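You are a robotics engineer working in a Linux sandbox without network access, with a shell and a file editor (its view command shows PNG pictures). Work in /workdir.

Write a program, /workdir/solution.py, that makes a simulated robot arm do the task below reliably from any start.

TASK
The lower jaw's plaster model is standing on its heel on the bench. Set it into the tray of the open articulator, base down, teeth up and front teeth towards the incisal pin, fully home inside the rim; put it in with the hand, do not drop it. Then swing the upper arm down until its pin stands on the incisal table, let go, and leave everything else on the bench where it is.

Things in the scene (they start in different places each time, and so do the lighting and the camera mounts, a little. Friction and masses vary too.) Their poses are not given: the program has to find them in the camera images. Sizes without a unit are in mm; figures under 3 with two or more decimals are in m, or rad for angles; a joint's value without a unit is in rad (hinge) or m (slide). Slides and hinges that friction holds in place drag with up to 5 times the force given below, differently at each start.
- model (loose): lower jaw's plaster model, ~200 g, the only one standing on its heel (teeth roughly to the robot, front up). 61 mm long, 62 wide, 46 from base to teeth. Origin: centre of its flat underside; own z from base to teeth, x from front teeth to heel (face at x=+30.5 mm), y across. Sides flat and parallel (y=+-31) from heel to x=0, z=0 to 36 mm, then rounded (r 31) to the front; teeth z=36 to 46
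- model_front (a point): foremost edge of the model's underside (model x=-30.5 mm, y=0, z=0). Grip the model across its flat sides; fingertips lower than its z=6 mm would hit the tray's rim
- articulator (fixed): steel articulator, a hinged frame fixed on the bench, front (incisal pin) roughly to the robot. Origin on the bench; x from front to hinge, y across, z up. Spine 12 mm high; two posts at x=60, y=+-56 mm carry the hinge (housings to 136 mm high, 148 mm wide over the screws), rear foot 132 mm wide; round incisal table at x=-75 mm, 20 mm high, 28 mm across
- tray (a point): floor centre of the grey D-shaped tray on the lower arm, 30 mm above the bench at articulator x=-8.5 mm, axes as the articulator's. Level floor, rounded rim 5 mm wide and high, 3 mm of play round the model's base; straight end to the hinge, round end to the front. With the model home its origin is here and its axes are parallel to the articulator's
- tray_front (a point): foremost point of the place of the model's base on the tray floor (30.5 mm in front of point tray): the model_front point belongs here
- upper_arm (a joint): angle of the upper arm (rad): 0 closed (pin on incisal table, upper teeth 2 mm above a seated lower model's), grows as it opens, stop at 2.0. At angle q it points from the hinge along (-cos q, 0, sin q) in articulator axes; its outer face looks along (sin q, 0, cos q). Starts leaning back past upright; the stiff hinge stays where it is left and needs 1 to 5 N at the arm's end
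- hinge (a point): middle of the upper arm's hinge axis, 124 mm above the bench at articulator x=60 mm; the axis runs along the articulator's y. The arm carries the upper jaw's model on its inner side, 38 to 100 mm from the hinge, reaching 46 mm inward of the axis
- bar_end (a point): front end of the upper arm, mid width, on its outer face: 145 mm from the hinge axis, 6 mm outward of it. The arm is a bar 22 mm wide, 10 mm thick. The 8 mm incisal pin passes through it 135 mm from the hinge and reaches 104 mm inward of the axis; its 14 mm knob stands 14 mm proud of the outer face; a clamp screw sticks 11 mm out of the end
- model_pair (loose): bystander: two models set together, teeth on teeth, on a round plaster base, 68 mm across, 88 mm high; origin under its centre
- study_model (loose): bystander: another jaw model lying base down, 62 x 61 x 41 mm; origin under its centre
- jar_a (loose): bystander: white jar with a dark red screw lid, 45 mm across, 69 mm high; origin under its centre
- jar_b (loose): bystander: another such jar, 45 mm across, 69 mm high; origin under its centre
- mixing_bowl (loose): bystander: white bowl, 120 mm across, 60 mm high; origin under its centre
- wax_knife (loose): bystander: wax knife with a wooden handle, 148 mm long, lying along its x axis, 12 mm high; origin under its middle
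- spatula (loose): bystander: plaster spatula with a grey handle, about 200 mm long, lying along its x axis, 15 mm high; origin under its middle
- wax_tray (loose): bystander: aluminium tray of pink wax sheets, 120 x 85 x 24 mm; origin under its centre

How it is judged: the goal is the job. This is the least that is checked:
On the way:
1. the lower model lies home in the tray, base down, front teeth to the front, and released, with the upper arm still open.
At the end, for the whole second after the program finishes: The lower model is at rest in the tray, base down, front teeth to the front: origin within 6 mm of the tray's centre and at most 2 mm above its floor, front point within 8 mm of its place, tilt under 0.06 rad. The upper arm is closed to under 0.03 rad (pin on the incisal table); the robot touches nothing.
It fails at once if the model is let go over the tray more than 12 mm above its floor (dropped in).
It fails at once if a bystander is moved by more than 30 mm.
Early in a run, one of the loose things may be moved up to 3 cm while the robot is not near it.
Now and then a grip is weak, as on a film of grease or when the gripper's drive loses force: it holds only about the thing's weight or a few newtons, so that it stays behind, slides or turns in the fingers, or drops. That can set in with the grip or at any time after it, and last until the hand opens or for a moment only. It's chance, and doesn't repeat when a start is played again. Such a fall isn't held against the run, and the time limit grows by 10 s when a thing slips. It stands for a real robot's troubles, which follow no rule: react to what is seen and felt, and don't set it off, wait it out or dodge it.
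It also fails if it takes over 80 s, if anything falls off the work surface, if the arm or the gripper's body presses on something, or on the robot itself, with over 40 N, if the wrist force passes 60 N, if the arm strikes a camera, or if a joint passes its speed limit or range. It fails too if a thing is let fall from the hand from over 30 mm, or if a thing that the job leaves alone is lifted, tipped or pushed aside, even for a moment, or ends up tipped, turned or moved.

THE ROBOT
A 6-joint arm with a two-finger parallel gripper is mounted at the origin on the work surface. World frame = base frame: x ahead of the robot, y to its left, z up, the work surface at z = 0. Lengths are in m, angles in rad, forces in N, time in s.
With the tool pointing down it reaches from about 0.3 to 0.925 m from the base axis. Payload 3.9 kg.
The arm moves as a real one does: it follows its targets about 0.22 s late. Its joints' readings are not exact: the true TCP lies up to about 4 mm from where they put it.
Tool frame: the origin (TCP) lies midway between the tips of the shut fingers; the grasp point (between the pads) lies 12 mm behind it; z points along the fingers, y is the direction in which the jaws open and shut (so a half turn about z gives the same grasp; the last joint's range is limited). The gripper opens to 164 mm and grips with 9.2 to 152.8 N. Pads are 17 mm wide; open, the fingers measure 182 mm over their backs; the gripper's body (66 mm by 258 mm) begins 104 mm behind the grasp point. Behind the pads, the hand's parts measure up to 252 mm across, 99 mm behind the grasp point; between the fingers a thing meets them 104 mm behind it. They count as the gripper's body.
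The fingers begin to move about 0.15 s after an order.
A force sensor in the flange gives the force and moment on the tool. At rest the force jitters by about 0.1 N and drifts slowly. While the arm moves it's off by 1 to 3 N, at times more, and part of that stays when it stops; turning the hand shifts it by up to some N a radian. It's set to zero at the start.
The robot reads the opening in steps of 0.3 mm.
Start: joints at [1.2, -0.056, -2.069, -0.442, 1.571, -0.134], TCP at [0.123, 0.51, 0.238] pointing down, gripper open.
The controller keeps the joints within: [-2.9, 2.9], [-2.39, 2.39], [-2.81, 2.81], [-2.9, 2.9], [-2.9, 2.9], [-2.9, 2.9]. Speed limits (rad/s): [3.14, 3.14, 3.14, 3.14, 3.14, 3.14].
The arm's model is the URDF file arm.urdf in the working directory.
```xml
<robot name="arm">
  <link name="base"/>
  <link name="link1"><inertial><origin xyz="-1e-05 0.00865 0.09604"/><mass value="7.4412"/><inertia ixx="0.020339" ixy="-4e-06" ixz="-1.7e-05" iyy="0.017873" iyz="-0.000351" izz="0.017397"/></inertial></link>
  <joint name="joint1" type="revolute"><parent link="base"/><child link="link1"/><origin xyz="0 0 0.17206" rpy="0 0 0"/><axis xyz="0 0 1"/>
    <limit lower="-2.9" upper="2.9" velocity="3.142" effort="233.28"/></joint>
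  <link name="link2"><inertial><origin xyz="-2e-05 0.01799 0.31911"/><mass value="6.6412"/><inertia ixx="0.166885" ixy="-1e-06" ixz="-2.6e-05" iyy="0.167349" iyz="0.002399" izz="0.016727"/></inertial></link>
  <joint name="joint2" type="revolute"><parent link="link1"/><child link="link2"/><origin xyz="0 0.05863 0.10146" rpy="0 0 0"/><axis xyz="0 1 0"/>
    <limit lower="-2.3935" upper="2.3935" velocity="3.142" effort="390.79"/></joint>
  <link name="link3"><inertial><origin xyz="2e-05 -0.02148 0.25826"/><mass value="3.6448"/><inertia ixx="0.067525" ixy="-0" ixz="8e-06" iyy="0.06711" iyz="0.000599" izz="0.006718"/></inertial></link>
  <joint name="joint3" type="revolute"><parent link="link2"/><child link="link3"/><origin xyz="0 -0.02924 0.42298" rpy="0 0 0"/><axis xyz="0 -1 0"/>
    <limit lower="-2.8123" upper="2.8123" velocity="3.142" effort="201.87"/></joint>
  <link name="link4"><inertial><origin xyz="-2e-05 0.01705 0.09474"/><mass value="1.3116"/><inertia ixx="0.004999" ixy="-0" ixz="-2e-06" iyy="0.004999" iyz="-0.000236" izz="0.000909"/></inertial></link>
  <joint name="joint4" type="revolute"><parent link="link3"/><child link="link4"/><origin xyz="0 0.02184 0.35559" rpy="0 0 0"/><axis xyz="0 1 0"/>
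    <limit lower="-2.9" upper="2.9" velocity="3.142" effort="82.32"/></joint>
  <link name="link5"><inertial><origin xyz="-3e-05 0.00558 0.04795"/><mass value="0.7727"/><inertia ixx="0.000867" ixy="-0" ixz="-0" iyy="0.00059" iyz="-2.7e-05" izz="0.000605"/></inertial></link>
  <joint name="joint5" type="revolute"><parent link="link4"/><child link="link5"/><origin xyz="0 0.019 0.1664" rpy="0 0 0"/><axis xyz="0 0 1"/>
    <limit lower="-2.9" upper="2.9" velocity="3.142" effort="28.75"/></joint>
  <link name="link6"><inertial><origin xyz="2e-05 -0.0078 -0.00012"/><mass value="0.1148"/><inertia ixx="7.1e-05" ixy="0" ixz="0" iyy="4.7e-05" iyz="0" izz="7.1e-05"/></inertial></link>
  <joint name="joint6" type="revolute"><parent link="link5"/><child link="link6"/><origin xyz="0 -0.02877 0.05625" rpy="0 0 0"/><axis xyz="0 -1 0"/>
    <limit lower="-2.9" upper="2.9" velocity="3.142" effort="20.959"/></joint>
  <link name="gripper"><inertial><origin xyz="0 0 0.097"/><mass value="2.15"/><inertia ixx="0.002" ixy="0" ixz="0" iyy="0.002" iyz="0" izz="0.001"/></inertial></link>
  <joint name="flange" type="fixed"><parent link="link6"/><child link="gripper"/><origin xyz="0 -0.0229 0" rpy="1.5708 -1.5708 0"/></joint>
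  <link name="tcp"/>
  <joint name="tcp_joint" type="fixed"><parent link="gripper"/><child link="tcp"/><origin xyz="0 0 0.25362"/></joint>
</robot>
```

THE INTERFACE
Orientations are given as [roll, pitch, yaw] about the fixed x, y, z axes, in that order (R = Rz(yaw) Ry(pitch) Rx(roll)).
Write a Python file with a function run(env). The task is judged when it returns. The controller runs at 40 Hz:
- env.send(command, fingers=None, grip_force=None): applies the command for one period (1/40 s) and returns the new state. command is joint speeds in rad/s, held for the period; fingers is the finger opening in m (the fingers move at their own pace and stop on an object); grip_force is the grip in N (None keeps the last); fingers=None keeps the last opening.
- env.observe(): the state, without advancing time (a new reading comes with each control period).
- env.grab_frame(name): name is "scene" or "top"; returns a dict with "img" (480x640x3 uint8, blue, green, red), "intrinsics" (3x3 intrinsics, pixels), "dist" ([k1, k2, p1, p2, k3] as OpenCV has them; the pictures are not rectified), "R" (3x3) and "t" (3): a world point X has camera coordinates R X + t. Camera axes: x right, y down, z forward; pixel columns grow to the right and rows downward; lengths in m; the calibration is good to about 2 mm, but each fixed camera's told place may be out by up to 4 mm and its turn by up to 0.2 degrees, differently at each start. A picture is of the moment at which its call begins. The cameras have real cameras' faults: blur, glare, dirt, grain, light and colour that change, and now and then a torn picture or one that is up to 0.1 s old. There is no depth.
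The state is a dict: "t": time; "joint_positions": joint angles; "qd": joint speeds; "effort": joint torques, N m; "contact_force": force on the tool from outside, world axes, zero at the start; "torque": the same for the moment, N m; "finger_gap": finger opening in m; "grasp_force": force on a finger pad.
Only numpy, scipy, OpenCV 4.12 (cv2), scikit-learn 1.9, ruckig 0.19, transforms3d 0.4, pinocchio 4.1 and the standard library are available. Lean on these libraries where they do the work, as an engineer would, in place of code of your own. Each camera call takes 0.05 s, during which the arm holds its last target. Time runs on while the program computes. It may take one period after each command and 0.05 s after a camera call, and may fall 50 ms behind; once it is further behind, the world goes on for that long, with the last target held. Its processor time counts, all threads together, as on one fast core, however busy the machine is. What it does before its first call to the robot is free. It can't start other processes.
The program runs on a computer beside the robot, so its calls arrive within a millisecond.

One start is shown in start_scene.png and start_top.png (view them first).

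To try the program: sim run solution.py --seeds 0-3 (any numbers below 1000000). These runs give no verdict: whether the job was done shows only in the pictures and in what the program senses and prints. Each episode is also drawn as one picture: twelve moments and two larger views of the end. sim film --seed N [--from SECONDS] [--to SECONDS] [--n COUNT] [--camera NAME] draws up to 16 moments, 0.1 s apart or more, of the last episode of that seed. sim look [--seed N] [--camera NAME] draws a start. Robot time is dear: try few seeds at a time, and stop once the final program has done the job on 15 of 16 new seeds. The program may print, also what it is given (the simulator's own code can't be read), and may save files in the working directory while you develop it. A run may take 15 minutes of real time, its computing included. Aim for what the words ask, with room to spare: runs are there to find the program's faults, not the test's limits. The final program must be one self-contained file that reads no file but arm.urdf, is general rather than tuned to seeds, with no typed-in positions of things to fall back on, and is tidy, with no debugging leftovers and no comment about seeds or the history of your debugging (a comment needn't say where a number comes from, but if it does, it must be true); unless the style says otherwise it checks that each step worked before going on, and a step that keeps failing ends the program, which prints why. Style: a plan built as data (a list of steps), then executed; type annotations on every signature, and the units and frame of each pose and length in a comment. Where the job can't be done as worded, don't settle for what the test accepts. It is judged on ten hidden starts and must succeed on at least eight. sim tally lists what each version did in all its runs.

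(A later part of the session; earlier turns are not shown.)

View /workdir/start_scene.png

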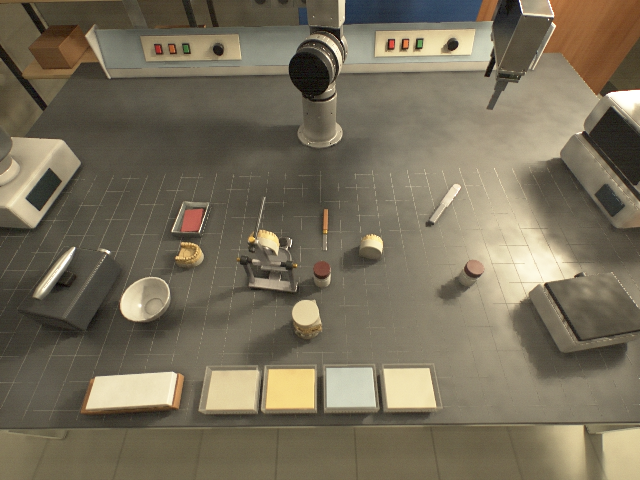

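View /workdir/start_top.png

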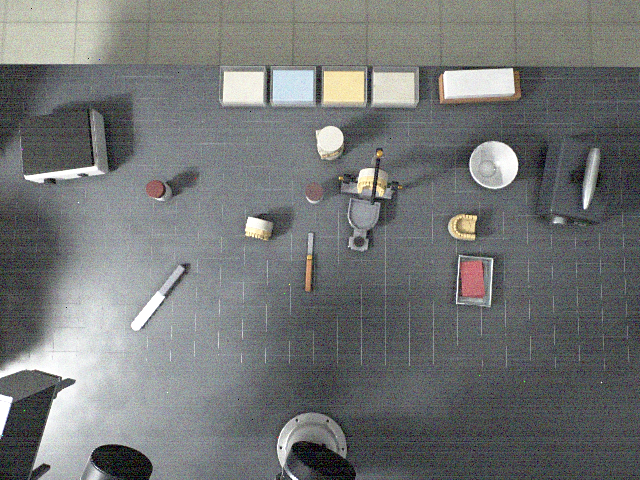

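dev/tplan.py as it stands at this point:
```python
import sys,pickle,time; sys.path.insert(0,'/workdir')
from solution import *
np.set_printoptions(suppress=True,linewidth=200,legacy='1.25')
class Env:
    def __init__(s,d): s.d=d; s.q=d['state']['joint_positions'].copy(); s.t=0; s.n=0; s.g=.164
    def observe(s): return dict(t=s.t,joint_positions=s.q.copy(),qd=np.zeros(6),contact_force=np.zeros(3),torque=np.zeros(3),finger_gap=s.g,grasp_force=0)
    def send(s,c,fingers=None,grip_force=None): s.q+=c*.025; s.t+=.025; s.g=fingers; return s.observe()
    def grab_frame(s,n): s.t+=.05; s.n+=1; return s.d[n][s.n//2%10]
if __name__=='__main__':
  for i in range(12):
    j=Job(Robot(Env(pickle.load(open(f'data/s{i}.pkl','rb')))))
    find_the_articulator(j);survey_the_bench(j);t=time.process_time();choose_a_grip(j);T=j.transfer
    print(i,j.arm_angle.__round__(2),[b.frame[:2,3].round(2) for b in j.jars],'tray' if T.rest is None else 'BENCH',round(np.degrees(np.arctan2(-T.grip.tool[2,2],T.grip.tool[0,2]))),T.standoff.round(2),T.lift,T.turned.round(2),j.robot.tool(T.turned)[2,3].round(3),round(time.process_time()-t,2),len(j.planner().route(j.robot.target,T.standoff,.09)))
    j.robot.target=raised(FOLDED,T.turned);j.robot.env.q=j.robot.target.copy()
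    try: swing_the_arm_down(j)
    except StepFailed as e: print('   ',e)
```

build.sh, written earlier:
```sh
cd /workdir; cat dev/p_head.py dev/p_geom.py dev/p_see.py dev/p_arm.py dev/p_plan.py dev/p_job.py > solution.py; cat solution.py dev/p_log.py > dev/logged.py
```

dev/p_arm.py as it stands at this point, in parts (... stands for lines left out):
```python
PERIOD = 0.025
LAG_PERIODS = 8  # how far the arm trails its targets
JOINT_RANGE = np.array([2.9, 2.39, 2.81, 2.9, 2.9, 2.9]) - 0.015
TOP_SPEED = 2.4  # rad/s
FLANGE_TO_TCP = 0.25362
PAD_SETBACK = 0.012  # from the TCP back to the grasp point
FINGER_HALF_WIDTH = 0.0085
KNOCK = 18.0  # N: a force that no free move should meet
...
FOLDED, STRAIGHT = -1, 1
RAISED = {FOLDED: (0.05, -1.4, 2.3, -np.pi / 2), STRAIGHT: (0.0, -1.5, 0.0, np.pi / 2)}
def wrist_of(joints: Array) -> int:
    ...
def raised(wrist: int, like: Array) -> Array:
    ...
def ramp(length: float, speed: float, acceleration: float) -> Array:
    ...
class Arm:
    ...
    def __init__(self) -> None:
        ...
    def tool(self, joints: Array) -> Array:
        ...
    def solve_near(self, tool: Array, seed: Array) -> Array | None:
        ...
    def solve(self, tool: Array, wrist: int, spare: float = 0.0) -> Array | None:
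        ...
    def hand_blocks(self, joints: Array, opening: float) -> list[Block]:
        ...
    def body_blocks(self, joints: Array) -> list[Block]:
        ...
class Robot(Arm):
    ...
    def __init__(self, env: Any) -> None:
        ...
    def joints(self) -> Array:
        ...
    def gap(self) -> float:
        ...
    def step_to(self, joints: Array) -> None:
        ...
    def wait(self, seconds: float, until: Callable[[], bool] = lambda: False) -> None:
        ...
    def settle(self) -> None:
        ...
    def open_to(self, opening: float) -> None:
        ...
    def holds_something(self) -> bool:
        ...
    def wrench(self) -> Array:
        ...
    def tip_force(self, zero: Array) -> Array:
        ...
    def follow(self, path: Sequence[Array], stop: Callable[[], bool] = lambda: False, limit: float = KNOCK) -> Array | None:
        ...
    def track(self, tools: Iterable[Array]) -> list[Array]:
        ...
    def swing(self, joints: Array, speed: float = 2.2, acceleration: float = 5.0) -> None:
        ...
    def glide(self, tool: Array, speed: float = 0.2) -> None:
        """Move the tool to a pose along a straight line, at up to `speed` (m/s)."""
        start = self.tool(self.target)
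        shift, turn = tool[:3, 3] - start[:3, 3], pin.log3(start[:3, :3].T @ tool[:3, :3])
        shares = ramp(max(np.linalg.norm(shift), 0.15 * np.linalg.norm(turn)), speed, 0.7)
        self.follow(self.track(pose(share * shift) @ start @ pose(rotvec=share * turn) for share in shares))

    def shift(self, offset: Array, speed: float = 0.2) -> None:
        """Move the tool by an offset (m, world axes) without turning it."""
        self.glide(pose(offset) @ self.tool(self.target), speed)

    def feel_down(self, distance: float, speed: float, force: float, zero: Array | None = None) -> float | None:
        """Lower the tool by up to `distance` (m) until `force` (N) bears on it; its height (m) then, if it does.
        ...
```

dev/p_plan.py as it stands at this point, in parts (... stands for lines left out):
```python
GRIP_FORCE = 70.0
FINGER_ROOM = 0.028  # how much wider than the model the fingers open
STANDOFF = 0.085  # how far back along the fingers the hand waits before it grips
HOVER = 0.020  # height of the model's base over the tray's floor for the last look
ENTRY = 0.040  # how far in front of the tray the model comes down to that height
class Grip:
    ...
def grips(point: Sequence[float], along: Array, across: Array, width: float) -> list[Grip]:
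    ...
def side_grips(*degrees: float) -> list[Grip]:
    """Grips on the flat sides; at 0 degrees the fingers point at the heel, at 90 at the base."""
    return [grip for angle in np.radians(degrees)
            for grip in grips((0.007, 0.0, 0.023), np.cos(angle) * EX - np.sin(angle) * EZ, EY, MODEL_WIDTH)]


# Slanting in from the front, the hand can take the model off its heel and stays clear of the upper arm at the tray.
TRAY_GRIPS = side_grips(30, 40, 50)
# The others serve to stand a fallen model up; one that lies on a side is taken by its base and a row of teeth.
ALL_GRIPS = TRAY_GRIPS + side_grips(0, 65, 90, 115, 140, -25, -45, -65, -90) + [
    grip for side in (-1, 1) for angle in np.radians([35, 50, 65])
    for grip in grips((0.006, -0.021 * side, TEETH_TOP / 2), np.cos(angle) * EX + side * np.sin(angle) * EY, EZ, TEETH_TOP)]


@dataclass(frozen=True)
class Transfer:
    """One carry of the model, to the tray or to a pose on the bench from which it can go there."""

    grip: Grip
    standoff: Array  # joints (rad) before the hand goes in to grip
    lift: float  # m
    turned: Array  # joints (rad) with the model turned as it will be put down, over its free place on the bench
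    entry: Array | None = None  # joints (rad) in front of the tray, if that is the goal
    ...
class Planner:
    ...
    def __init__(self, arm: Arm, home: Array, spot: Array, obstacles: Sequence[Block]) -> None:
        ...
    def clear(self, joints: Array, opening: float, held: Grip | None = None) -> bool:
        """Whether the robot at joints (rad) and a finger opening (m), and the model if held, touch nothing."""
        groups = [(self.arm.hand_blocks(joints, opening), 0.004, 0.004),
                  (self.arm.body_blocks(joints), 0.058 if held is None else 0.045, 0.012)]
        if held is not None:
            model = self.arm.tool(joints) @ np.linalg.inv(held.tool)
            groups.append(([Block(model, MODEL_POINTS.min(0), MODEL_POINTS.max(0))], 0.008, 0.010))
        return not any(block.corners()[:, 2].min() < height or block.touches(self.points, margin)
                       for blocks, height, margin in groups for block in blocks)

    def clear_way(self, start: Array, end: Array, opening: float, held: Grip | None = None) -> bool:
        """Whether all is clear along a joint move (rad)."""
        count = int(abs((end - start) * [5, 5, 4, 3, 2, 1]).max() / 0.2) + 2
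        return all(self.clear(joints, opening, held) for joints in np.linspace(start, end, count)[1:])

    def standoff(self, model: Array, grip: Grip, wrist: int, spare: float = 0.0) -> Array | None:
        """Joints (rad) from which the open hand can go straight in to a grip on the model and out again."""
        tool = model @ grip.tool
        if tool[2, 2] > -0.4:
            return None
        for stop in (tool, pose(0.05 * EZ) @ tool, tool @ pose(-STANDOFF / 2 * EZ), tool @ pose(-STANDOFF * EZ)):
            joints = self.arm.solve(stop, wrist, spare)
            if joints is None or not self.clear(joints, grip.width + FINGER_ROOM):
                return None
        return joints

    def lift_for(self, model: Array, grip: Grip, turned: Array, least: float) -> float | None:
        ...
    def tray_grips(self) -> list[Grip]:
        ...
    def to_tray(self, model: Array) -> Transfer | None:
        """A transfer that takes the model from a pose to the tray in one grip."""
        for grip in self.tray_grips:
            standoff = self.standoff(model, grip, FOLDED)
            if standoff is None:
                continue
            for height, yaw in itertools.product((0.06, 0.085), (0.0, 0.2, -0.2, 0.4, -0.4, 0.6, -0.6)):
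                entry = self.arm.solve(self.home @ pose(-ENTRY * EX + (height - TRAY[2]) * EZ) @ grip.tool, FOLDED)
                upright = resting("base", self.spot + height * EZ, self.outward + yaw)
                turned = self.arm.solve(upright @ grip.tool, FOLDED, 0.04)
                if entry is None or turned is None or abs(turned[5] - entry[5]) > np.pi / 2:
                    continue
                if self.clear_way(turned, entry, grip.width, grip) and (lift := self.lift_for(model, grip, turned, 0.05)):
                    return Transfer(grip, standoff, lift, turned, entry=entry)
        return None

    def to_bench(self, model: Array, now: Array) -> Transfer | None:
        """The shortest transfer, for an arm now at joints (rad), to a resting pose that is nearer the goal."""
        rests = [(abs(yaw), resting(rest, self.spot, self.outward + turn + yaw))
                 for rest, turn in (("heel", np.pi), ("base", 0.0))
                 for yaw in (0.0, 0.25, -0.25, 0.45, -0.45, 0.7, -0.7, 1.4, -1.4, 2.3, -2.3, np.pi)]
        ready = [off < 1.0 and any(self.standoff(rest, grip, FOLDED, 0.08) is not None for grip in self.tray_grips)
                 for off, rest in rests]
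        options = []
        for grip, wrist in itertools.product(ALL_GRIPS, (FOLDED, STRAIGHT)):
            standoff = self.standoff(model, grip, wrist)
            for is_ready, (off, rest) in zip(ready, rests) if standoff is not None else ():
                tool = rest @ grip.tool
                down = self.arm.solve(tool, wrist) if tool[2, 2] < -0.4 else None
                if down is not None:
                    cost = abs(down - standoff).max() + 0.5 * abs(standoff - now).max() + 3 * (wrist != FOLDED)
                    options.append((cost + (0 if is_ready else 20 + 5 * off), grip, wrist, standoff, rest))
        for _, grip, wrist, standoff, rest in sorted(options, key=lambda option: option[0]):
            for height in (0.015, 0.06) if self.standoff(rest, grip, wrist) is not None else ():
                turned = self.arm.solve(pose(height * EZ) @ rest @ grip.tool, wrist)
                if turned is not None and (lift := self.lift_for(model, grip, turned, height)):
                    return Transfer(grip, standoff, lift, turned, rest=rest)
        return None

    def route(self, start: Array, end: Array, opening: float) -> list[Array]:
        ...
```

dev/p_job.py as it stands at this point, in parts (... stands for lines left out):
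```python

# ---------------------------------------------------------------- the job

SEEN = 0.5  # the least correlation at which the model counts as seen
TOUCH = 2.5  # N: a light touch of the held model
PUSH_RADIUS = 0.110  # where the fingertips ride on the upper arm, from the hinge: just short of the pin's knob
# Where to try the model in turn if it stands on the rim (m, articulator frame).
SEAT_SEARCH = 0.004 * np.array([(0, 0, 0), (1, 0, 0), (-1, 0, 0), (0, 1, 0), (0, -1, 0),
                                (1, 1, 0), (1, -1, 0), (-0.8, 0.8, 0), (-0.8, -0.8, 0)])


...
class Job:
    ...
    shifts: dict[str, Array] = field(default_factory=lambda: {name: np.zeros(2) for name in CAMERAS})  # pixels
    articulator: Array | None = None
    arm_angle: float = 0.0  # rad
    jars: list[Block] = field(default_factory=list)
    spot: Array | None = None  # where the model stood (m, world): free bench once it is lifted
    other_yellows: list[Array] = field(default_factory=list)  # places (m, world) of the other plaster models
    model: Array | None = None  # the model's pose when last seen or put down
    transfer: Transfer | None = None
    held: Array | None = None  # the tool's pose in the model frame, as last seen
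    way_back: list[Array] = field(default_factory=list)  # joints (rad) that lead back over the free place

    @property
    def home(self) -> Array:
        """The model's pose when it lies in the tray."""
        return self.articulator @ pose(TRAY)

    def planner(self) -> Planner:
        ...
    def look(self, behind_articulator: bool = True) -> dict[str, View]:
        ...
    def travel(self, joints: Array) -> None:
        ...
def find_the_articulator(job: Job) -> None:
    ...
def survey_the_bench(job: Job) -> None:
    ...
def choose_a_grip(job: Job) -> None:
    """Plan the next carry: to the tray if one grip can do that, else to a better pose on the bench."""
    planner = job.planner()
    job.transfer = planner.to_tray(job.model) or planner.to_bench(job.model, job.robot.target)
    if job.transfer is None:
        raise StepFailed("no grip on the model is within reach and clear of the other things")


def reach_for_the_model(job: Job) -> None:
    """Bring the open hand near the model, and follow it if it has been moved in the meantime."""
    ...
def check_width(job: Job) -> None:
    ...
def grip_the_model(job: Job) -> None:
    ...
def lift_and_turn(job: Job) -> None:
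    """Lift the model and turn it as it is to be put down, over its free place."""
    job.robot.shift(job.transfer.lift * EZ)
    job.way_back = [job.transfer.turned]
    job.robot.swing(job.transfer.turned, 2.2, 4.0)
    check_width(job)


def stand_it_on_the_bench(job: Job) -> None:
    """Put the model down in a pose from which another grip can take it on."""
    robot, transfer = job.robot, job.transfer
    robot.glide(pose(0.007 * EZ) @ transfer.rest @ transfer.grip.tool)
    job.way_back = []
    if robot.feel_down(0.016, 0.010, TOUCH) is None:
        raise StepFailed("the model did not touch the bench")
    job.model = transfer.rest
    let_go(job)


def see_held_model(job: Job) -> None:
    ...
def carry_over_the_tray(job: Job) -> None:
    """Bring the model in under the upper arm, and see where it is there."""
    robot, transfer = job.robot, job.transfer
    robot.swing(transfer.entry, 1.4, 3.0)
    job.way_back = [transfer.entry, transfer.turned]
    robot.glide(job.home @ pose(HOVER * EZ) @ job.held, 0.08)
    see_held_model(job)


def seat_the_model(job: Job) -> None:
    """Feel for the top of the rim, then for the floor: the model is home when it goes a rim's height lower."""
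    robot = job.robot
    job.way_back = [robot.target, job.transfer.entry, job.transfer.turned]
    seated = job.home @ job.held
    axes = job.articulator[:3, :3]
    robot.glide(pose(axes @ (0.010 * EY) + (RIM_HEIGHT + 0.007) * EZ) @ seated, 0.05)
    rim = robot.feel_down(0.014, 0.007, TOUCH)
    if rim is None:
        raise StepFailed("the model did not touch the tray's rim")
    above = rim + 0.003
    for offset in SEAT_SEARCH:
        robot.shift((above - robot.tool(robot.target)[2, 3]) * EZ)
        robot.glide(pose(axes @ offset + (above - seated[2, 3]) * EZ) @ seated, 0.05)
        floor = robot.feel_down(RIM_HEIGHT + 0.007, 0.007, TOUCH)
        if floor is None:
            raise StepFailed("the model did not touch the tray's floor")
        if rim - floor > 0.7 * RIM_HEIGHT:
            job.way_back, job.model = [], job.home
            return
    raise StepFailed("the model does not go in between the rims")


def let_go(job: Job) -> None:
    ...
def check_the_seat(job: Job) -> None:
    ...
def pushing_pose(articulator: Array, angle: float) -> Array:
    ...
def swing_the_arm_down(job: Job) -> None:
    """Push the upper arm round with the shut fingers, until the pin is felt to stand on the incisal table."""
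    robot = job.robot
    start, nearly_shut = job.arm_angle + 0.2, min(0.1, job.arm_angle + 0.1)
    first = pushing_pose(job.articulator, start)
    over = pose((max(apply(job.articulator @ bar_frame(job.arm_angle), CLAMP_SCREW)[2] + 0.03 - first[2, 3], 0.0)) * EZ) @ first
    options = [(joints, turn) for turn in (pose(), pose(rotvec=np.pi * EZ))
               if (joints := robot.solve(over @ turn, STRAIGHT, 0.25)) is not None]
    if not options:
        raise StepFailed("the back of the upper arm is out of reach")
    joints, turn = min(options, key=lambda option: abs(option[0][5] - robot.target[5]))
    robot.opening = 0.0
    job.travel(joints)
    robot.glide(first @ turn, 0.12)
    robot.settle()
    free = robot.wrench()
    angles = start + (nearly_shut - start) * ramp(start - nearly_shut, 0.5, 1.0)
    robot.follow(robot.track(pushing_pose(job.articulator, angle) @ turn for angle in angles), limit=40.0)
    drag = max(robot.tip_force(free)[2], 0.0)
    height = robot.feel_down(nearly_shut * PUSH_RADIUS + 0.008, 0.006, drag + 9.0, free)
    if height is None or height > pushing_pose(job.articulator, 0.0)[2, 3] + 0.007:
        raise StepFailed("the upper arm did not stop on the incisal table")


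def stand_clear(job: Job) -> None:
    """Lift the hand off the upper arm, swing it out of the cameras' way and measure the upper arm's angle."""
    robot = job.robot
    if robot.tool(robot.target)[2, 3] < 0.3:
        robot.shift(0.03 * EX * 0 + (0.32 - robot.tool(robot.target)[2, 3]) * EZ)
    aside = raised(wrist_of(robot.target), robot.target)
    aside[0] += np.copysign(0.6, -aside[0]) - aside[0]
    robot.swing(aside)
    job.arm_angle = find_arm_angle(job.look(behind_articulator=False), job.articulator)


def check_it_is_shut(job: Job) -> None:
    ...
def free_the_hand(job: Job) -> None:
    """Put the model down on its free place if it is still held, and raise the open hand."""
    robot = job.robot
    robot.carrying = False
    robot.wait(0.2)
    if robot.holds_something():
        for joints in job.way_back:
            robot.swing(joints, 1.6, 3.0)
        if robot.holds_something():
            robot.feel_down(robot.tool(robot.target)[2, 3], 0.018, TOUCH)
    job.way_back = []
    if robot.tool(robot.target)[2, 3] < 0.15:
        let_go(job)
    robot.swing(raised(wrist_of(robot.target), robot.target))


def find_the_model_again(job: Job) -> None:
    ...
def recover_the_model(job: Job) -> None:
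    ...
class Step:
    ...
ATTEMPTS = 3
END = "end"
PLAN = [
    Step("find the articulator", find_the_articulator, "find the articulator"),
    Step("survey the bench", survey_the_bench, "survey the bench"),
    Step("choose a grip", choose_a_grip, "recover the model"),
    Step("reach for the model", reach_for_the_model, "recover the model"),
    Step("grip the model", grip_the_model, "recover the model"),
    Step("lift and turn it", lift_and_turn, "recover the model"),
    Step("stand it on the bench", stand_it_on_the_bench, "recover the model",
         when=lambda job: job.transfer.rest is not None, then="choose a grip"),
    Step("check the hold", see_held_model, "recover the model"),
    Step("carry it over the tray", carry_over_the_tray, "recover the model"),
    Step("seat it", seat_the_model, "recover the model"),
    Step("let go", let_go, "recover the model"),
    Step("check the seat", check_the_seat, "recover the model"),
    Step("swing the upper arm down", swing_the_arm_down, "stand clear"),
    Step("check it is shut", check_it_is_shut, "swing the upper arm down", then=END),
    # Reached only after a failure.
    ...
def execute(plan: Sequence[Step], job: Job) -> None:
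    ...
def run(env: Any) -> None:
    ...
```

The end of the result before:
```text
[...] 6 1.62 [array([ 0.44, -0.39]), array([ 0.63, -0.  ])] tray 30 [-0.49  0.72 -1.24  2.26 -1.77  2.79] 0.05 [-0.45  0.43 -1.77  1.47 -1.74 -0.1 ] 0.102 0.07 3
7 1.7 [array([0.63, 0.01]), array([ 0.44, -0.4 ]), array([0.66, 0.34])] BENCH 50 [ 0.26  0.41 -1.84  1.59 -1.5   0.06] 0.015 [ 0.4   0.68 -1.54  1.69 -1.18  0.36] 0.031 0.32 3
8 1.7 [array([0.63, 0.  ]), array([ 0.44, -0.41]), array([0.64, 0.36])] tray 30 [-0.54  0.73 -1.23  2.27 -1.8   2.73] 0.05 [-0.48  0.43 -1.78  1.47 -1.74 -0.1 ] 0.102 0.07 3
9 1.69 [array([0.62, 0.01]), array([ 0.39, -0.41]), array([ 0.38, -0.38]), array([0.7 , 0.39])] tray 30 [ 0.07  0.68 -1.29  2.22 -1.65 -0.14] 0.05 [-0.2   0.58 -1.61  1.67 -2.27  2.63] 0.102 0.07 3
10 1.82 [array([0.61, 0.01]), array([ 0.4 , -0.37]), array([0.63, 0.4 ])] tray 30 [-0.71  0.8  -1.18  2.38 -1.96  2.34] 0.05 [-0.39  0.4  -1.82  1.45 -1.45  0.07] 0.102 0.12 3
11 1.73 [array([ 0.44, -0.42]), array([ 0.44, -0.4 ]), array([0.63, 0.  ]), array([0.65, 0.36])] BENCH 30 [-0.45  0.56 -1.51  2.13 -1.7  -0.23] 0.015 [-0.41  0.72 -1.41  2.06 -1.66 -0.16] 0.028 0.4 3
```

```bash
cd /workdir; cat > dev/t3.py <<'E'
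import sys; sys.path.insert(0,'dev')
from tplan import *
for i in (0,1,2,3,7,11):
    j=Job(Robot(Env(pickle.load(open(f'data/s{i}.pkl','rb')))))
    find_the_articulator(j);survey_the_bench(j);P=j.planner();print('seed',i,P.home[:2,3],P.spot)
    def why(q,g):
        m=P.arm.tool(q)@np.linalg.inv(g.tool);o=[]
        for n,(bl,h,mg) in zip('hbm',[(P.arm.hand_blocks(q,.062),.004,.004),(P.arm.body_blocks(q),.045,.012),([Block(m,MODEL_POINTS.min(0),MODEL_POINTS.max(0))],.008,.01)]):
            for k,b in enumerate(bl):
                if b.corners()[:,2].min()<h:o.append(f'{n}{k}low')
                if b.touches(P.points,mg):o.append(f'{n}{k}hit')
        return ','.join(o) or '.'
    for g in P.tray_grips:
        so=P.standoff(j.model,g,FOLDED);print('  grip',round(np.degrees(np.arctan2(-g.tool[2,2],g.tool[0,2]))),P.arm.solve(P.home@g.tool,FOLDED)[5].round(2),so)
        if so is None: continue
        for h in (.06,.085):
          en=P.arm.solve(P.home@pose(-ENTRY*EX+(h-.03)*EZ)@g.tool,FOLDED)
          for yaw in (0,.2,-.2,-.4):
            t=P.arm.solve(resting('base',P.spot+h*EZ,P.outward+yaw)@g.tool,FOLDED,.04)
            if t is not None and en is not None and abs(t[5]-en[5])<1.57: print('    ',h,yaw,[why(q,g) for q in np.linspace(t,en,10)],P.lift_for(j.model,g,t,.05))
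E
python3 dev/t3.py
```

```text
seed 0 [0.57534922 0.14367499] [ 0.57620118 -0.12962959  0.        ]
  grip 30 0.33 [-0.5369988   0.73099636 -1.25419578  2.29059548 -1.86965471  2.57870708]
     0.06 0 ['.', '.', 'h0hit,m0hit', 'h0hit,m0hit', 'm0hit', 'm0hit', 'm0hit', '.', '.', '.'] 0.07500000000000001
     0.06 0.2 ['.', '.', 'h0hit,m0hit', 'h0hit,m0hit', 'm0hit', 'h2hit,m0hit', 'm0hit', '.', '.', '.'] 0.1
     0.06 -0.2 ['.', '.', 'm0hit', 'h0hit,m0hit', 'm0hit', 'm0hit', '.', '.', '.', '.'] 0.07500000000000001
     0.06 -0.4 ['.', '.', 'm0hit', 'h0hit,m0hit', 'm0hit', 'm0hit', '.', '.', '.', '.'] 0.07500000000000001
     0.085 0 ['.', '.', 'm0hit', 'm0hit', 'm0hit', 'm0hit', 'm0hit', '.', '.', '.'] 0.05
     0.085 0.2 ['.', '.', 'm0hit', 'm0hit', 'm0hit', 'm0hit', 'm0hit', '.', '.', '.'] 0.05
     0.085 -0.2 ['.', '.', '.', '.', '.', 'm0hit', '.', '.', '.', '.'] 0.05
     0.085 -0.4 ['.', '.', '.', '.', '.', 'm0hit', '.', '.', '.', '.'] 0.05
  grip 30 -2.81 [-0.53699956  0.73099855 -1.25419437  2.29059902 -1.86966124 -0.5628875 ]
  grip 40 0.38 [-0.62530353  0.61343383 -1.51158779  2.02375771 -2.00738797  2.55190043]
     0.06 0 ['.', '.', 'h0hit,m0hit', 'h0hit,m0hit', 'm0hit', 'm0hit', 'm0hit', '.', '.', '.'] 0.05
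     0.06 0.2 ['.', '.', 'h0hit,m0hit', 'h0hit,m0hit', 'm0hit', 'm0hit', 'm0hit', '.', '.', '.'] 0.05
     0.06 -0.2 ['.', '.', 'h0hit,m0hit', 'h0hit,m0hit', 'm0hit', 'm0hit', '.', '.', '.', '.'] 0.05
     0.06 -0.4 ['.', '.', 'm0hit', 'h0hit,b0hit,m0hit', 'm0hit', 'm0hit', '.', '.', '.', '.'] 0.05
     0.085 0 ['.', '.', 'm0hit', 'm0hit', 'm0hit', 'm0hit', 'm0hit', '.', '.', '.'] 0.05
     0.085 0.2 ['.', '.', 'm0hit', 'm0hit', 'm0hit', 'm0hit', 'm0hit', '.', '.', '.'] 0.05
     0.085 -0.2 ['.', '.', '.', '.', '.', 'm0hit', '.', '.', '.', '.'] 0.05
     0.085 -0.4 ['.', '.', '.', 'b0hit', '.', 'm0hit', '.', '.', '.', '.'] 0.05
  grip 40 -2.76 [-0.62530433  0.61343651 -1.51158596  2.02376169 -2.0073945  -0.58969488]
  grip 50 0.41 [-0.72108694  0.53956157 -1.72994917  1.75696954 -2.16133195  2.54420965]
     0.06 0 ['.', '.', 'h0hit,m0hit', 'h0hit,m0hit', 'm0hit', 'm0hit', 'm0hit', '.', '.', '.'] 0.05
     0.06 0.2 ['.', '.', 'h0hit,m0hit', 'h0hit,m0hit', 'm0hit', 'm0hit', 'm0hit', '.', '.', '.'] 0.05
     0.06 -0.2 ['.', '.', 'h0hit,m0hit', 'h0hit,b0hit,m0hit', 'm0hit', 'm0hit', '.', '.', '.', '.'] 0.05
     0.06 -0.4 ['.', '.', 'm0hit', 'h0hit,b0hit,m0hit', 'b0hit,m0hit', 'm0hit', '.', '.', '.', '.'] 0.05
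     0.085 0 ['.', '.', '.', 'm0hit', 'm0hit', 'm0hit', '.', '.', '.', '.'] 0.05
     0.085 0.2 ['.', '.', 'm0hit', 'm0hit', 'm0hit', 'm0hit', 'm0hit', '.', '.', '.'] 0.05
     0.085 -0.2 ['.', '.', '.', 'b0hit', '.', 'm0hit', '.', '.', '.', '.'] 0.05
     0.085 -0.4 ['.', '.', '.', 'b0hit', 'b0hit', 'm0hit', '.', '.', '.', '.'] 0.05
  grip 50 -2.73 [-0.72108776  0.5395648  -1.72994678  1.7569741  -2.16133855 -0.59738654]
     0.06 -0.4 ['.', '.', 'm0hit', 'h2hit,b0hit,m0hit', 'b0hit,m0hit', 'm0hit', '.', '.', '.', '.'] 0.05
     0.085 -0.4 ['.', '.', '.', 'b0hit', 'b0hit', 'm0hit', '.', '.', '.', '.'] 0.05
seed 1 [ 0.55336481 -0.16635152] [0.55561201 0.19936722 0.        ]
  grip 30 -0.69 [ 0.35035303  0.72390155 -1.23497971  2.26364456 -1.37786942 -2.79641604]
     0.06 0 ['.', '.', '.', '.', 'h2hit,m0hit', 'm0hit', '.', '.', '.', '.'] 0.07500000000000001
     0.06 0.2 ['.', '.', '.', '.', 'h2hit,m0hit', 'm0hit', '.', '.', '.', '.'] 0.07500000000000001
     0.06 -0.2 ['.', '.', '.', '.', 'h2hit,m0hit', 'm0hit', 'm0hit', 'm0hit', '.', '.'] 0.07500000000000001
     0.06 -0.4 ['.', '.', '.', '.', 'h2hit,m0low,m0hit', 'm0low,m0hit', 'm0hit', 'm0hit', 'm0hit', '.'] 0.1
     0.085 0 ['.', '.', '.', '.', 'h2hit,m0hit', 'm0hit', 'm0hit', '.', '.', '.'] 0.05
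     0.085 0.2 ['.', '.', '.', '.', 'm0hit', 'm0hit', 'm0hit', '.', '.', '.'] 0.05
     0.085 -0.2 ['.', '.', '.', '.', 'h2hit,m0hit', 'm0hit', 'm0hit', '.', '.', '.'] 0.05
     0.085 -0.4 ['.', '.', '.', '.', 'h2hit,m0hit', 'h0hit,m0hit', 'm0hit', '.', '.', '.'] 0.05
  grip 30 2.45 [ 0.35035219  0.72389993 -1.23498111  2.2636421  -1.37787673  0.34517536]
  grip 40 -0.74 [ 0.40705846  0.59352286 -1.49719576  1.97467647 -1.2872753  -2.78697417]
     0.06 0 ['.', '.', '.', '.', 'h2hit,m0hit', 'b0hit,m0hit', '.', '.', '.', '.'] 0.05
     0.06 0.2 ['.', '.', '.', '.', 'h2hit,m0hit', 'b0hit,m0hit', '.', '.', '.', '.'] 0.05
     0.06 -0.2 ['.', '.', '.', '.', 'h2hit,m0hit', 'm0hit', 'm0hit', 'm0hit', '.', '.'] 0.05
     0.06 -0.4 ['.', '.', '.', '.', 'h2hit,m0hit', 'm0hit', 'm0hit', 'm0hit', '.', '.'] 0.05
     0.085 0 ['.', '.', '.', '.', 'm0hit', 'm0hit', 'm0hit', '.', '.', '.'] 0.05
     0.085 0.2 ['.', '.', '.', '.', 'm0hit', 'b0hit,m0hit', 'm0hit', '.', '.', '.'] 0.05
     0.085 -0.2 ['.', '.', '.', '.', 'm0hit', 'm0hit', 'm0hit', '.', '.', '.'] 0.05
     0.085 -0.4 ['.', '.', '.', '.', 'h2hit,m0hit', 'm0hit', 'm0hit', '.', '.', '.'] 0.05
  grip 40 2.4 [ 0.40705753  0.59352099 -1.4971974   1.97467382 -1.28728275  0.35461697]
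     0.06 0.2 ['.', '.', '.', '.', 'h0hit,m0hit', 'b0hit,m0hit', '.', '.', '.', '.'] 0.05
     0.085 0.2 ['.', '.', '.', '.', 'm0hit', 'b0hit,m0hit', 'm0hit', '.', '.', '.'] 0.05
  grip 50 -0.76 [ 0.46890086  0.5017602  -1.72645481  1.67971187 -1.18600525 -2.79487492]
     0.06 0 ['.', '.', '.', '.', 'h2hit,m0hit', 'b0hit,m0hit', '.', '.', '.', '.'] 0.05
     0.06 0.2 ['.', '.', '.', '.', 'h2hit,m0hit', 'b0hit,m0hit', 'b0hit', '.', '.', '.'] 0.05
     0.06 -0.2 ['.', '.', '.', '.', 'h2hit,m0hit', 'b0hit,m0hit', 'm0hit', '.', '.', '.'] 0.05
     0.06 -0.4 ['.', '.', '.', '.', 'h2hit,m0hit', 'm0hit', 'm0hit', '.', '.', '.'] 0.05
     0.085 0 ['.', '.', '.', '.', 'm0hit', 'b0hit,m0hit', 'b0hit,m0hit', '.', '.', '.'] 0.05
     0.085 0.2 ['.', '.', '.', '.', '.', 'b0hit', 'b0hit,m0hit', '.', '.', '.'] 0.05
     0.085 -0.2 ['.', '.', '.', '.', 'm0hit', 'b0hit,m0hit', 'm0hit', '.', '.', '.'] 0.05
     0.085 -0.4 ['.', '.', '.', '.', 'm0hit', 'b0hit,m0hit', 'm0hit', '.', '.', '.'] 0.05
  grip 50 2.38 [ 0.46889986  0.50175814 -1.72645673  1.67970904 -1.18601288  0.34671597]
     0.06 0.2 ['.', '.', '.', '.', 'h0hit,m0hit', 'b0hit,m0hit', 'b0hit', '.', '.', '.'] 0.05
     0.085 0.2 ['.', '.', '.', '.', '.', 'b0hit', 'b0hit,m0hit', '.', '.', '.'] 0.05
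seed 2 [0.54898195 0.14696557] [ 0.56105723 -0.13688984  0.        ]
  grip 30 0.31 None
  grip 30 -2.83 [-0.42245484  0.6364164  -1.37811468  2.18150896 -1.66186527 -0.15883573]
  grip 40 0.36 None
  grip 40 -2.78 [-0.45269321  0.48557841 -1.65936995  1.88055534 -1.70718676 -0.16429796]
  grip 50 0.38 None
  grip 50 -2.76 [-0.4882801   0.36997895 -1.91491289  1.57026236 -1.76050864 -0.16183084]
     0.06 -0.4 ['.', '.', '.', 'b0hit,m0hit', 'b0hit,m0hit', 'b0hit', 'm0hit', '.', '.', '.'] 0.05
     0.085 -0.4 ['.', '.', '.', 'b0hit', 'b0hit', '.', 'm0hit', '.', '.', '.'] 0.05
seed 3 [ 0.53772063 -0.16664484] [0.52635051 0.14243235 0.        ]
  grip 30 -0.47 [ 0.29434883  0.64240592 -1.39220912  2.20192898 -1.34341749 -2.72925253]
     0.06 0 ['.', '.', '.', '.', '.', '.', '.', '.', '.', '.'] 0.07500000000000001
     0.06 0.2 ['.', '.', '.', '.', '.', '.', '.', '.', '.', '.'] 0.07500000000000001
     0.06 -0.2 ['.', '.', '.', '.', '.', '.', '.', '.', '.', '.'] 0.1
     0.06 -0.4 ['.', '.', '.', '.', '.', '.', '.', 'm0hit', '.', '.'] 0.1
     0.085 0 ['.', '.', '.', '.', '.', '.', '.', '.', '.', '.'] 0.05
     0.085 0.2 ['.', '.', '.', '.', '.', '.', '.', '.', '.', '.'] 0.05
     0.085 -0.2 ['.', '.', '.', '.', '.', '.', '.', '.', '.', '.'] 0.05
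     0.085 -0.4 ['.', '.', '.', '.', '.', '.', '.', '.', '.', '.'] 0.05
  grip 30 2.68 [ 0.29434792  0.64240403 -1.39221052  2.20192626 -1.34342464  0.41233861]
     0.06 0.2 ['.', '.', '.', '.', '.', '.', '.', '.', '.', '.'] 0.07500000000000001
     0.085 0.2 ['.', '.', '.', '.', '.', '.', '.', '.', '.', '.'] 0.05
  grip 40 -0.52 [ 0.36847961  0.53230437 -1.61799641  1.93878651 -1.23290547 -2.70954206]
     0.06 0 ['.', '.', '.', '.', '.', '.', '.', '.', '.', '.'] 0.05
     0.06 0.2 ['.', '.', '.', '.', '.', '.', '.', '.', '.', '.'] 0.05
     0.06 -0.2 ['.', '.', '.', '.', '.', '.', '.', '.', '.', '.'] 0.05
     0.06 -0.4 ['.', '.', '.', '.', '.', '.', '.', '.', '.', '.'] 0.05
     0.085 0 ['.', '.', '.', '.', '.', '.', '.', '.', '.', '.'] 0.05
     0.085 0.2 ['.', '.', '.', '.', '.', '.', '.', '.', '.', '.'] 0.05
     0.085 -0.2 ['.', '.', '.', '.', '.', '.', '.', '.', '.', '.'] 0.05
     0.085 -0.4 ['.', '.', '.', '.', '.', '.', '.', '.', '.', '.'] 0.05
  grip 40 2.62 [ 0.36847863  0.5323021  -1.61799816  1.93878349 -1.23291271  0.43204867]
     0.06 0.2 ['.', '.', '.', '.', '.', '.', '.', '.', '.', '.'] 0.05
     0.085 0.2 ['.', '.', '.', '.', '.', '.', '.', '.', '.', '.'] 0.05
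  grip 50 -0.54 [ 0.44999402  0.46020654 -1.81771238  1.66553191 -1.10717359 -2.70867883]
     0.06 0 ['.', '.', '.', '.', '.', '.', '.', '.', '.', '.'] 0.05
     0.06 0.2 ['.', '.', '.', '.', '.', '.', '.', '.', '.', '.'] 0.05
     0.06 -0.2 ['.', '.', '.', '.', '.', '.', '.', '.', '.', '.'] 0.05
     0.06 -0.4 ['.', '.', '.', '.', '.', '.', '.', '.', '.', '.'] 0.05
     0.085 0 ['.', '.', '.', '.', '.', '.', '.', '.', '.', '.'] 0.05
     0.085 0.2 ['.', '.', '.', '.', '.', '.', '.', '.', '.', '.'] 0.05
     0.085 -0.2 ['.', '.', '.', '.', '.', '.', '.', '.', '.', '.'] 0.05
     0.085 -0.4 ['.', '.', '.', '.', '.', '.', '.', '.', '.', '.'] 0.05
  grip 50 2.6 [ 0.44999298  0.46020393 -1.81771454  1.66552854 -1.10718098  0.43291145]
     0.06 0.2 ['.', '.', '.', '.', '.', '.', '.', '.', '.', '.'] 0.05
     0.085 0.2 ['.', '.', '.', '.', '.', '.', '.', '.', '.', '.'] 0.05
seed 7 [ 0.55051234 -0.12861426] [0.56311988 0.19050863 0.        ]
  grip 30 -0.2 None
  grip 40 -0.23 None
  grip 50 -0.25 None
seed 11 [0.53720052 0.159438  ] [ 0.52796005 -0.1250669   0.        ]
  grip 30 0.38 None
  grip 30 -2.76 [-0.45471537  0.56457913 -1.50870591  2.1301186  -1.6994289  -0.22594977]
  grip 40 0.43 None
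  grip 40 -2.71 [-0.50252097  0.42165447 -1.77082928  1.84528568 -1.76645294 -0.23844865]
     0.06 -0.4 ['.', '.', '.', 'b0hit', '.', '.', '.', '.', '.', '.'] 0.05
     0.085 -0.4 ['.', '.', '.', 'b0hit', '.', '.', '.', '.', '.', '.'] 0.05
  grip 50 0.46 None
  grip 50 -2.68 [-0.56076345  0.31251987 -2.01346594  1.54755887 -1.84813521 -0.24121194]
     0.06 -0.4 ['.', '.', '.', 'b0hit', 'b0hit', '.', '.', '.', '.', '.'] 0.05
     0.085 -0.4 ['.', '.', '.', 'b0hit', 'b0hit', '.', '.', '.', '.', '.'] 0.05
```

```bash
cd /workdir; python3 - <<'E'
def sub(f,*pairs):
    s=open(f).read()
    for a,b in pairs:
        assert a in s,a
        s=s.replace(a,b)
    open(f,'w').write(s)
open('dev/sub.py','w').write('''def sub(f,*pairs):
    f='/workdir/dev/'+f; s=open(f).read()
    for a,b in pairs:
        assert a in s,a
        s=s.replace(a,b)
    open(f,'w').write(s)
def between(f,a,b,new):
    f='/workdir/dev/'+f; s=open(f).read(); i=s.index(a); k=s.index(b,i)
    open(f,'w').write(s[:i]+new+s[k:])
''')
exec(open('dev/sub.py').read())
open('dev/p_head.py','a').write('''
def line(start: Array, end: Array, shares: Iterable[float]) -> list[Array]:
    """Poses those shares of the way along a straight line, with a steady turn, between two poses."""
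    shift, turn = end[:3, 3] - start[:3, 3], pin.log3(start[:3, :3].T @ end[:3, :3])
    return [pose(share * shift) @ start @ pose(rotvec=share * turn) for share in shares]

''')
between('p_arm.py',"        shift, turn = tool[:3, 3]","    def shift(",'''        distance, turn = np.linalg.norm((tool - start)[:3, 3]), np.linalg.norm(pin.log3(start[:3, :3].T @ tool[:3, :3]))
        self.follow(self.track(line(start, tool, ramp(max(distance, 0.15 * turn), speed, 0.7))))

''')
between('p_plan.py',"            for height, yaw in itertools","    def to_bench",'''            for (height, back), yaw in itertools.product(((0.06, 0.03), (0.06, 0.05), (0.085, 0.05)),
                                                         (0.0, 0.25, -0.25, 0.5, -0.5, 0.7, -0.7)):
                entry = self.home @ pose(-ENTRY * EX + (height - TRAY[2]) * EZ) @ grip.tool
                place = self.spot * (1 - back / np.linalg.norm(self.spot)) + height * EZ
                turned = self.arm.solve(resting("base", place, self.outward + yaw) @ grip.tool, FOLDED, 0.04)
                if turned is not None and self.clear_line(turned, entry, grip):
                    if lift := self.lift_for(model, grip, turned, 0.05):
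                        return Transfer(grip, standoff, lift, turned, entry=entry)
        return None

''')
sub('p_plan.py',("    def standoff(",'''    def clear_line(self, start: Array, end: Array, held: Grip) -> bool:
        """Whether the model can be carried in a straight line from joints (rad) to a pose of the tool."""
        joints = start
        for tool in line(self.arm.tool(start), end, np.linspace(0, 1, 14)):
            joints = self.arm.solve_near(tool, joints)
            if joints is None or np.any(abs(joints) > JOINT_RANGE) or not self.clear(joints, held.width, held):
                return False
        return True

    def standoff('''),("entry: Array | None = None  # joints (rad) in front","entry: Array | None = None  # the tool's pose in front"),("0.058 if held is None else 0.045","0.058 if held is None else 0.035"))
sub('p_job.py',("job.way_back = [job.transfer.turned]","job.way_back = [job.robot.tool(job.transfer.turned)]"),
("""    robot.swing(transfer.entry, 1.4, 3.0)
    job.way_back = [transfer.entry, transfer.turned]
    robot.glide(job.home @ pose(HOVER * EZ) @ job.held, 0.08)
""","""    for tool, speed in ((transfer.entry, 0.3), (job.home @ pose(HOVER * EZ) @ job.held, 0.08)):
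        robot.glide(tool, speed)
        job.way_back.insert(0, tool)
"""),
("    job.way_back = [robot.target, job.transfer.entry, job.transfer.turned]\n",""),
("""        for joints in job.way_back:
            robot.swing(joints, 1.6, 3.0)""","""        for tool in job.way_back:
            robot.glide(tool, 0.3)"""),
("# joints (rad) that lead back over the free place","# tool poses that lead back over the free place"),
("0.03 * EX * 0 + ",""),("aside[0] += np.copysign(0.6, -aside[0]) - aside[0]","aside[0] = np.copysign(0.6, -aside[0])"),
("""    robot, transfer = job.robot, job.transfer
    robot.glide(pose(0.007""","""    robot, transfer = job.robot, job.transfer
    job.restands += 1
    robot.glide(pose(0.007"""),
("    transfer: Transfer | None = None\n","    transfer: Transfer | None = None\n    restands: int = 0  # how often the model has been stood on the bench for another grip\n"),
("""    job.transfer = planner.to_tray(job.model) or planner.to_bench(job.model, job.robot.target)
    if job.transfer is None:
        raise StepFailed("no grip on the model is within reach and clear of the other things")
""","""    transfer = planner.to_tray(job.model)
    if transfer is None and job.restands < MOST_RESTANDS:
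        transfer = planner.to_bench(job.model, job.robot.target)
    if transfer is None:
        raise StepFailed("no grip that leads to the tray is within reach and clear of the other things")
    job.transfer = transfer
"""),("TOUCH = 2.5","MOST_RESTANDS = 4\nTOUCH = 2.5"))
E
sh dev/build.sh; OMP_NUM_THREADS=1 python3 dev/tplan.py | grep -v "did not stop" | sed 's/\[array.*\])\]//'
```

```text
0 1.81  tray 30 [-0.54  0.73 -1.25  2.29 -1.87  2.58] 0.05 [-0.45  0.38 -1.95  1.35 -1.77 -0.12] 0.077 0.04 3
1 1.6  tray 30 [ 0.35  0.72 -1.23  2.26 -1.38 -2.8 ] 0.05 [ 0.12  0.38 -1.95  1.35 -1.77 -0.12] 0.077 0.04 3
2 1.74  tray 30 [-0.42  0.64 -1.38  2.18 -1.66 -0.16] 0.05 [-0.09  0.51 -1.78  1.48 -1.02 -2.78] 0.077 0.05 3
3 1.63  tray 30 [ 0.29  0.64 -1.39  2.2  -1.34 -2.73] 0.05 [-0.    0.3  -2.08  1.3  -1.8  -0.14] 0.077 0.04 3
4 1.72  tray 30 [-0.53  0.66 -1.34  2.21 -1.75  2.83] 0.05 [-0.52  0.37 -1.97  1.34 -1.77 -0.12] 0.077 0.04 3
5 1.82  tray 30 [ 0.37  0.81 -1.09  2.35 -1.31 -2.67] 0.05 [ 0.1   0.42 -1.89  1.37 -1.76 -0.11] 0.077 0.04 3
6 1.62  tray 30 [-0.49  0.72 -1.24  2.26 -1.77  2.79] 0.05 [-0.46  0.41 -1.9   1.37 -1.76 -0.11] 0.077 0.04 3
7 1.7  BENCH 50 [ 0.26  0.41 -1.84  1.59 -1.5   0.06] 0.015 [ 0.4   0.68 -1.54  1.69 -1.18  0.36] 0.031 0.29 3
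8 1.7  tray 30 [-0.54  0.73 -1.23  2.27 -1.8   2.73] 0.05 [-0.5   0.41 -1.9   1.36 -1.76 -0.11] 0.077 0.04 3
9 1.69  tray 30 [ 0.07  0.68 -1.29  2.22 -1.65 -0.14] 0.05 [-0.19  0.44 -1.9   1.44 -2.14  2.76] 0.077 0.06 3
10 1.82  tray 30 [-0.71  0.8  -1.18  2.38 -1.96  2.34] 0.05 [-0.75  0.45 -1.87  1.45 -2.14 -0.37] 0.077 0.05 3
11 1.73  tray 30 [-0.45  0.56 -1.51  2.13 -1.7  -0.23] 0.05 [-0.07  0.45 -1.88  1.44 -1.01 -2.77] 0.077 0.05 3
```

```bash
cd /workdir; time sim run dev/logged.py --seeds 2
```

```text
seed 2: stopped at 55.79 s: the program stopped with an error, or used up its computing time (55.79 s, 3.17 s of it while the program computed)
  peaks (forces smoothed over 0.04 s; joint_speed as a share of its limit): {'wrist_N': 22.78, 'joint_speed': 0.7}
  printed:
    Traceback (most recent call last):
      File "/workdir/dev/logged.py", line 1244, in run
        pickle.dump(dict(L=_L,looks=_LOOKS,A=j.articulator,spot=j.spot,other=j.other_yellows),open(f'/workdir/data/run_{h}.pkl','wb'))
        ~~~~~~~~~~~^^^^^^^^^^^^^^^^^^^^^^^^^^^^^^^^^^^^^^^^^^^^^^^^^^^^^^^^^^^^^^^^^^^^^^^^^^^^^^^^^^^^^^^^^^^^^^^^^^^^^^^^^^^^^^^^^^^
    OSError: [Errno 27] File too large
      0.0 find the articulator  dF 0.5 gap 164.0 gf 0
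       fit 0.87 views ['top', 'scene'] at [ 0.561 -0.137  0.028] down [ 1. -0. -0.]
      0.2 survey the bench (array([0.557, 0.146]), -0.2, 'q', 1.75, [array([ 0.44, -0.39]), array([ 0.62, -0.01]), array([0.69, 0.38])]) dF 0.7 gap 164.0 gf 0
      1.3 choose a grip tray 30 [-0.42  0.64 -1.38  2.18 -1.66 -0.16] 0.05 [-0.09  0.51 -1.78  1.48 -1.02 -2.78]
       fit 0.89 views ['top', 'scene'] d [14.8  9.7] rot [-0.022  0.     0.   ]
       fit 0.89 views ['top', 'scene'] d [ 0.4 -0. ] rot [-0.011 -0.     0.   ]
      1.3 reach for the model  dF 6.7 gap 90.1 gf 0
      7.7 grip the model  dF 1.6 gap 61.7 gf 0
     10.2 lift and turn it  dF 5.7 gap 61.7 gf 70
       fit 0.83 views ['scene'] d [-1.9  4.3] rot [-0.     0.041 -0.   ]
     12.7 check the hold  dF 1.2 gap 61.7 gf 70
       fit 0.40 views ['top'] d [-1.3  4.8] rot [-0.    -0.005 -0.002]
     13.2 carry it over the tray  dF 3.1 gap 61.7 gf 70
    16.1 s: 'carry it over the tray' failed: the model has moved in the fingers (9 mm, 0.01 rad, match 0.40)
       feel (21.9, 'model z', -25.1) th 2.5
       fit 0.81 views ['top', 'scene'] at [ 0.544 -0.116  0.02 ] down [-0. -0. -1.]
     16.1 recover the model  dF 22.9 gap 90.1 gf 0
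     25.1 choose a grip tray 40 [ 0.01  0.55 -1.7   1.75 -1.03  0.53] 0.05 [-0.43  0.47 -1.74  1.65 -1.73 -0.14]
       fit 0.83 views ['top', 'scene'] d [0.2 0. ] rot [0.    0.    0.001]
     25.1 reach for the model  dF 4.4 gap 90.1 gf 0
     29.0 grip the model  dF 1.9 gap 61.4 gf 0
     31.5 lift and turn it  dF 5.6 gap 61.4 gf 70
       fit 0.67 views ['top', 'scene'] d [0.5 3.8] rot [-0.    -0.038 -0.002]
     33.1 check the hold  dF 1.4 gap 61.4 gf 70
       fit 0.42 views ['top'] d [ -0.6 -12.1] rot [ 0.    -0.03   0.002]
     33.6 carry it over the tray  dF 3.1 gap 61.4 gf 70
    36.5 s: 'carry it over the tray' failed: the model has moved in the fingers (8 mm, 0.03 rad, match 0.42)
       feel (16.0, 'model z', -29.3) th 2.5
       fit 0.79 views ['top', 'scene'] at [ 0.55  -0.117  0.02 ] down [-0. -0. -1.]
     36.5 recover the model  dF 28.8 gap 90.1 gf 0
     45.8 choose a grip tray 40 [-0.46  0.35 -1.94  1.56 -1.75 -0.16] 0.05 [-0.43  0.47 -1.74  1.65 -1.73 -0.14]
       fit 0.79 views ['top', 'scene'] d [-0.1 -0. ] rot [0.    0.    0.013]
     45.8 reach for the model  dF 5.2 gap 90.1 gf 0
     48.7 grip the model  dF 1.8 gap 61.4 gf 0
     51.4 lift and turn it  dF 5.4 gap 61.4 gf 70
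       fit 0.70 views ['top', 'scene'] d [-0.3  3.9] rot [-0.    -0.037 -0.009]
     52.4 check the hold  dF 1.0 gap 61.4 gf 70
       fit 0.43 views ['top'] d [ -0.7 -12.2] rot [ 0.    -0.007  0.   ]
     52.7 carry it over the tray  dF 3.3 gap 61.4 gf 70
    55.5 s: 'carry it over the tray' failed: the model has moved in the fingers (8 mm, 0.01 rad, match 0.43)
    Giving up: 'carry it over the tray' has failed 3 times.
    log 652196
seed 2 drawn, picture: /workdir/pics/film_15_2.png
1 run

real	2m42.942s
user	0m0.034s
sys	0m0.019s
```

View /workdir/pics/film_15_2.png

```bash
cd /workdir; ls -la data/run*; df -h . | tail -1; wc -l solution.py dev/p_*.py
```

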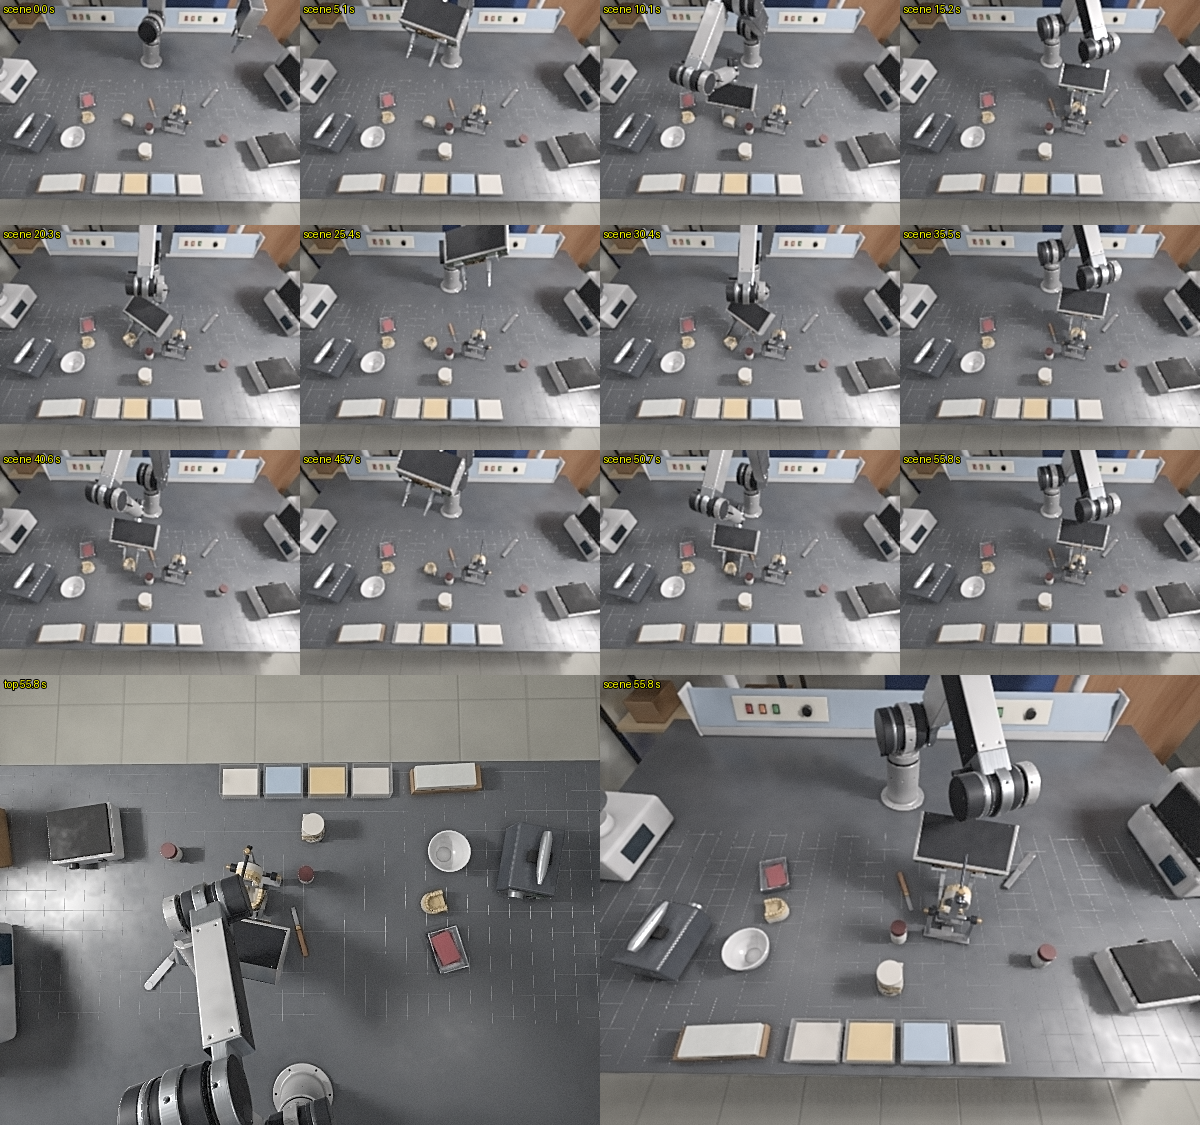

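```text
-rw-r--r-- 1 agent agent 67108864 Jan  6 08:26 data/run_652196.pkl
/dev/vda        252G  2.4G   79G   3% /
  1198 solution.py
   219 dev/p_arm.py
   107 dev/p_geom.py
    53 dev/p_head.py
   361 dev/p_job.py
    46 dev/p_log.py
   158 dev/p_plan.py
   300 dev/p_see.py
    76 dev/p_x.py
  2518 total
```

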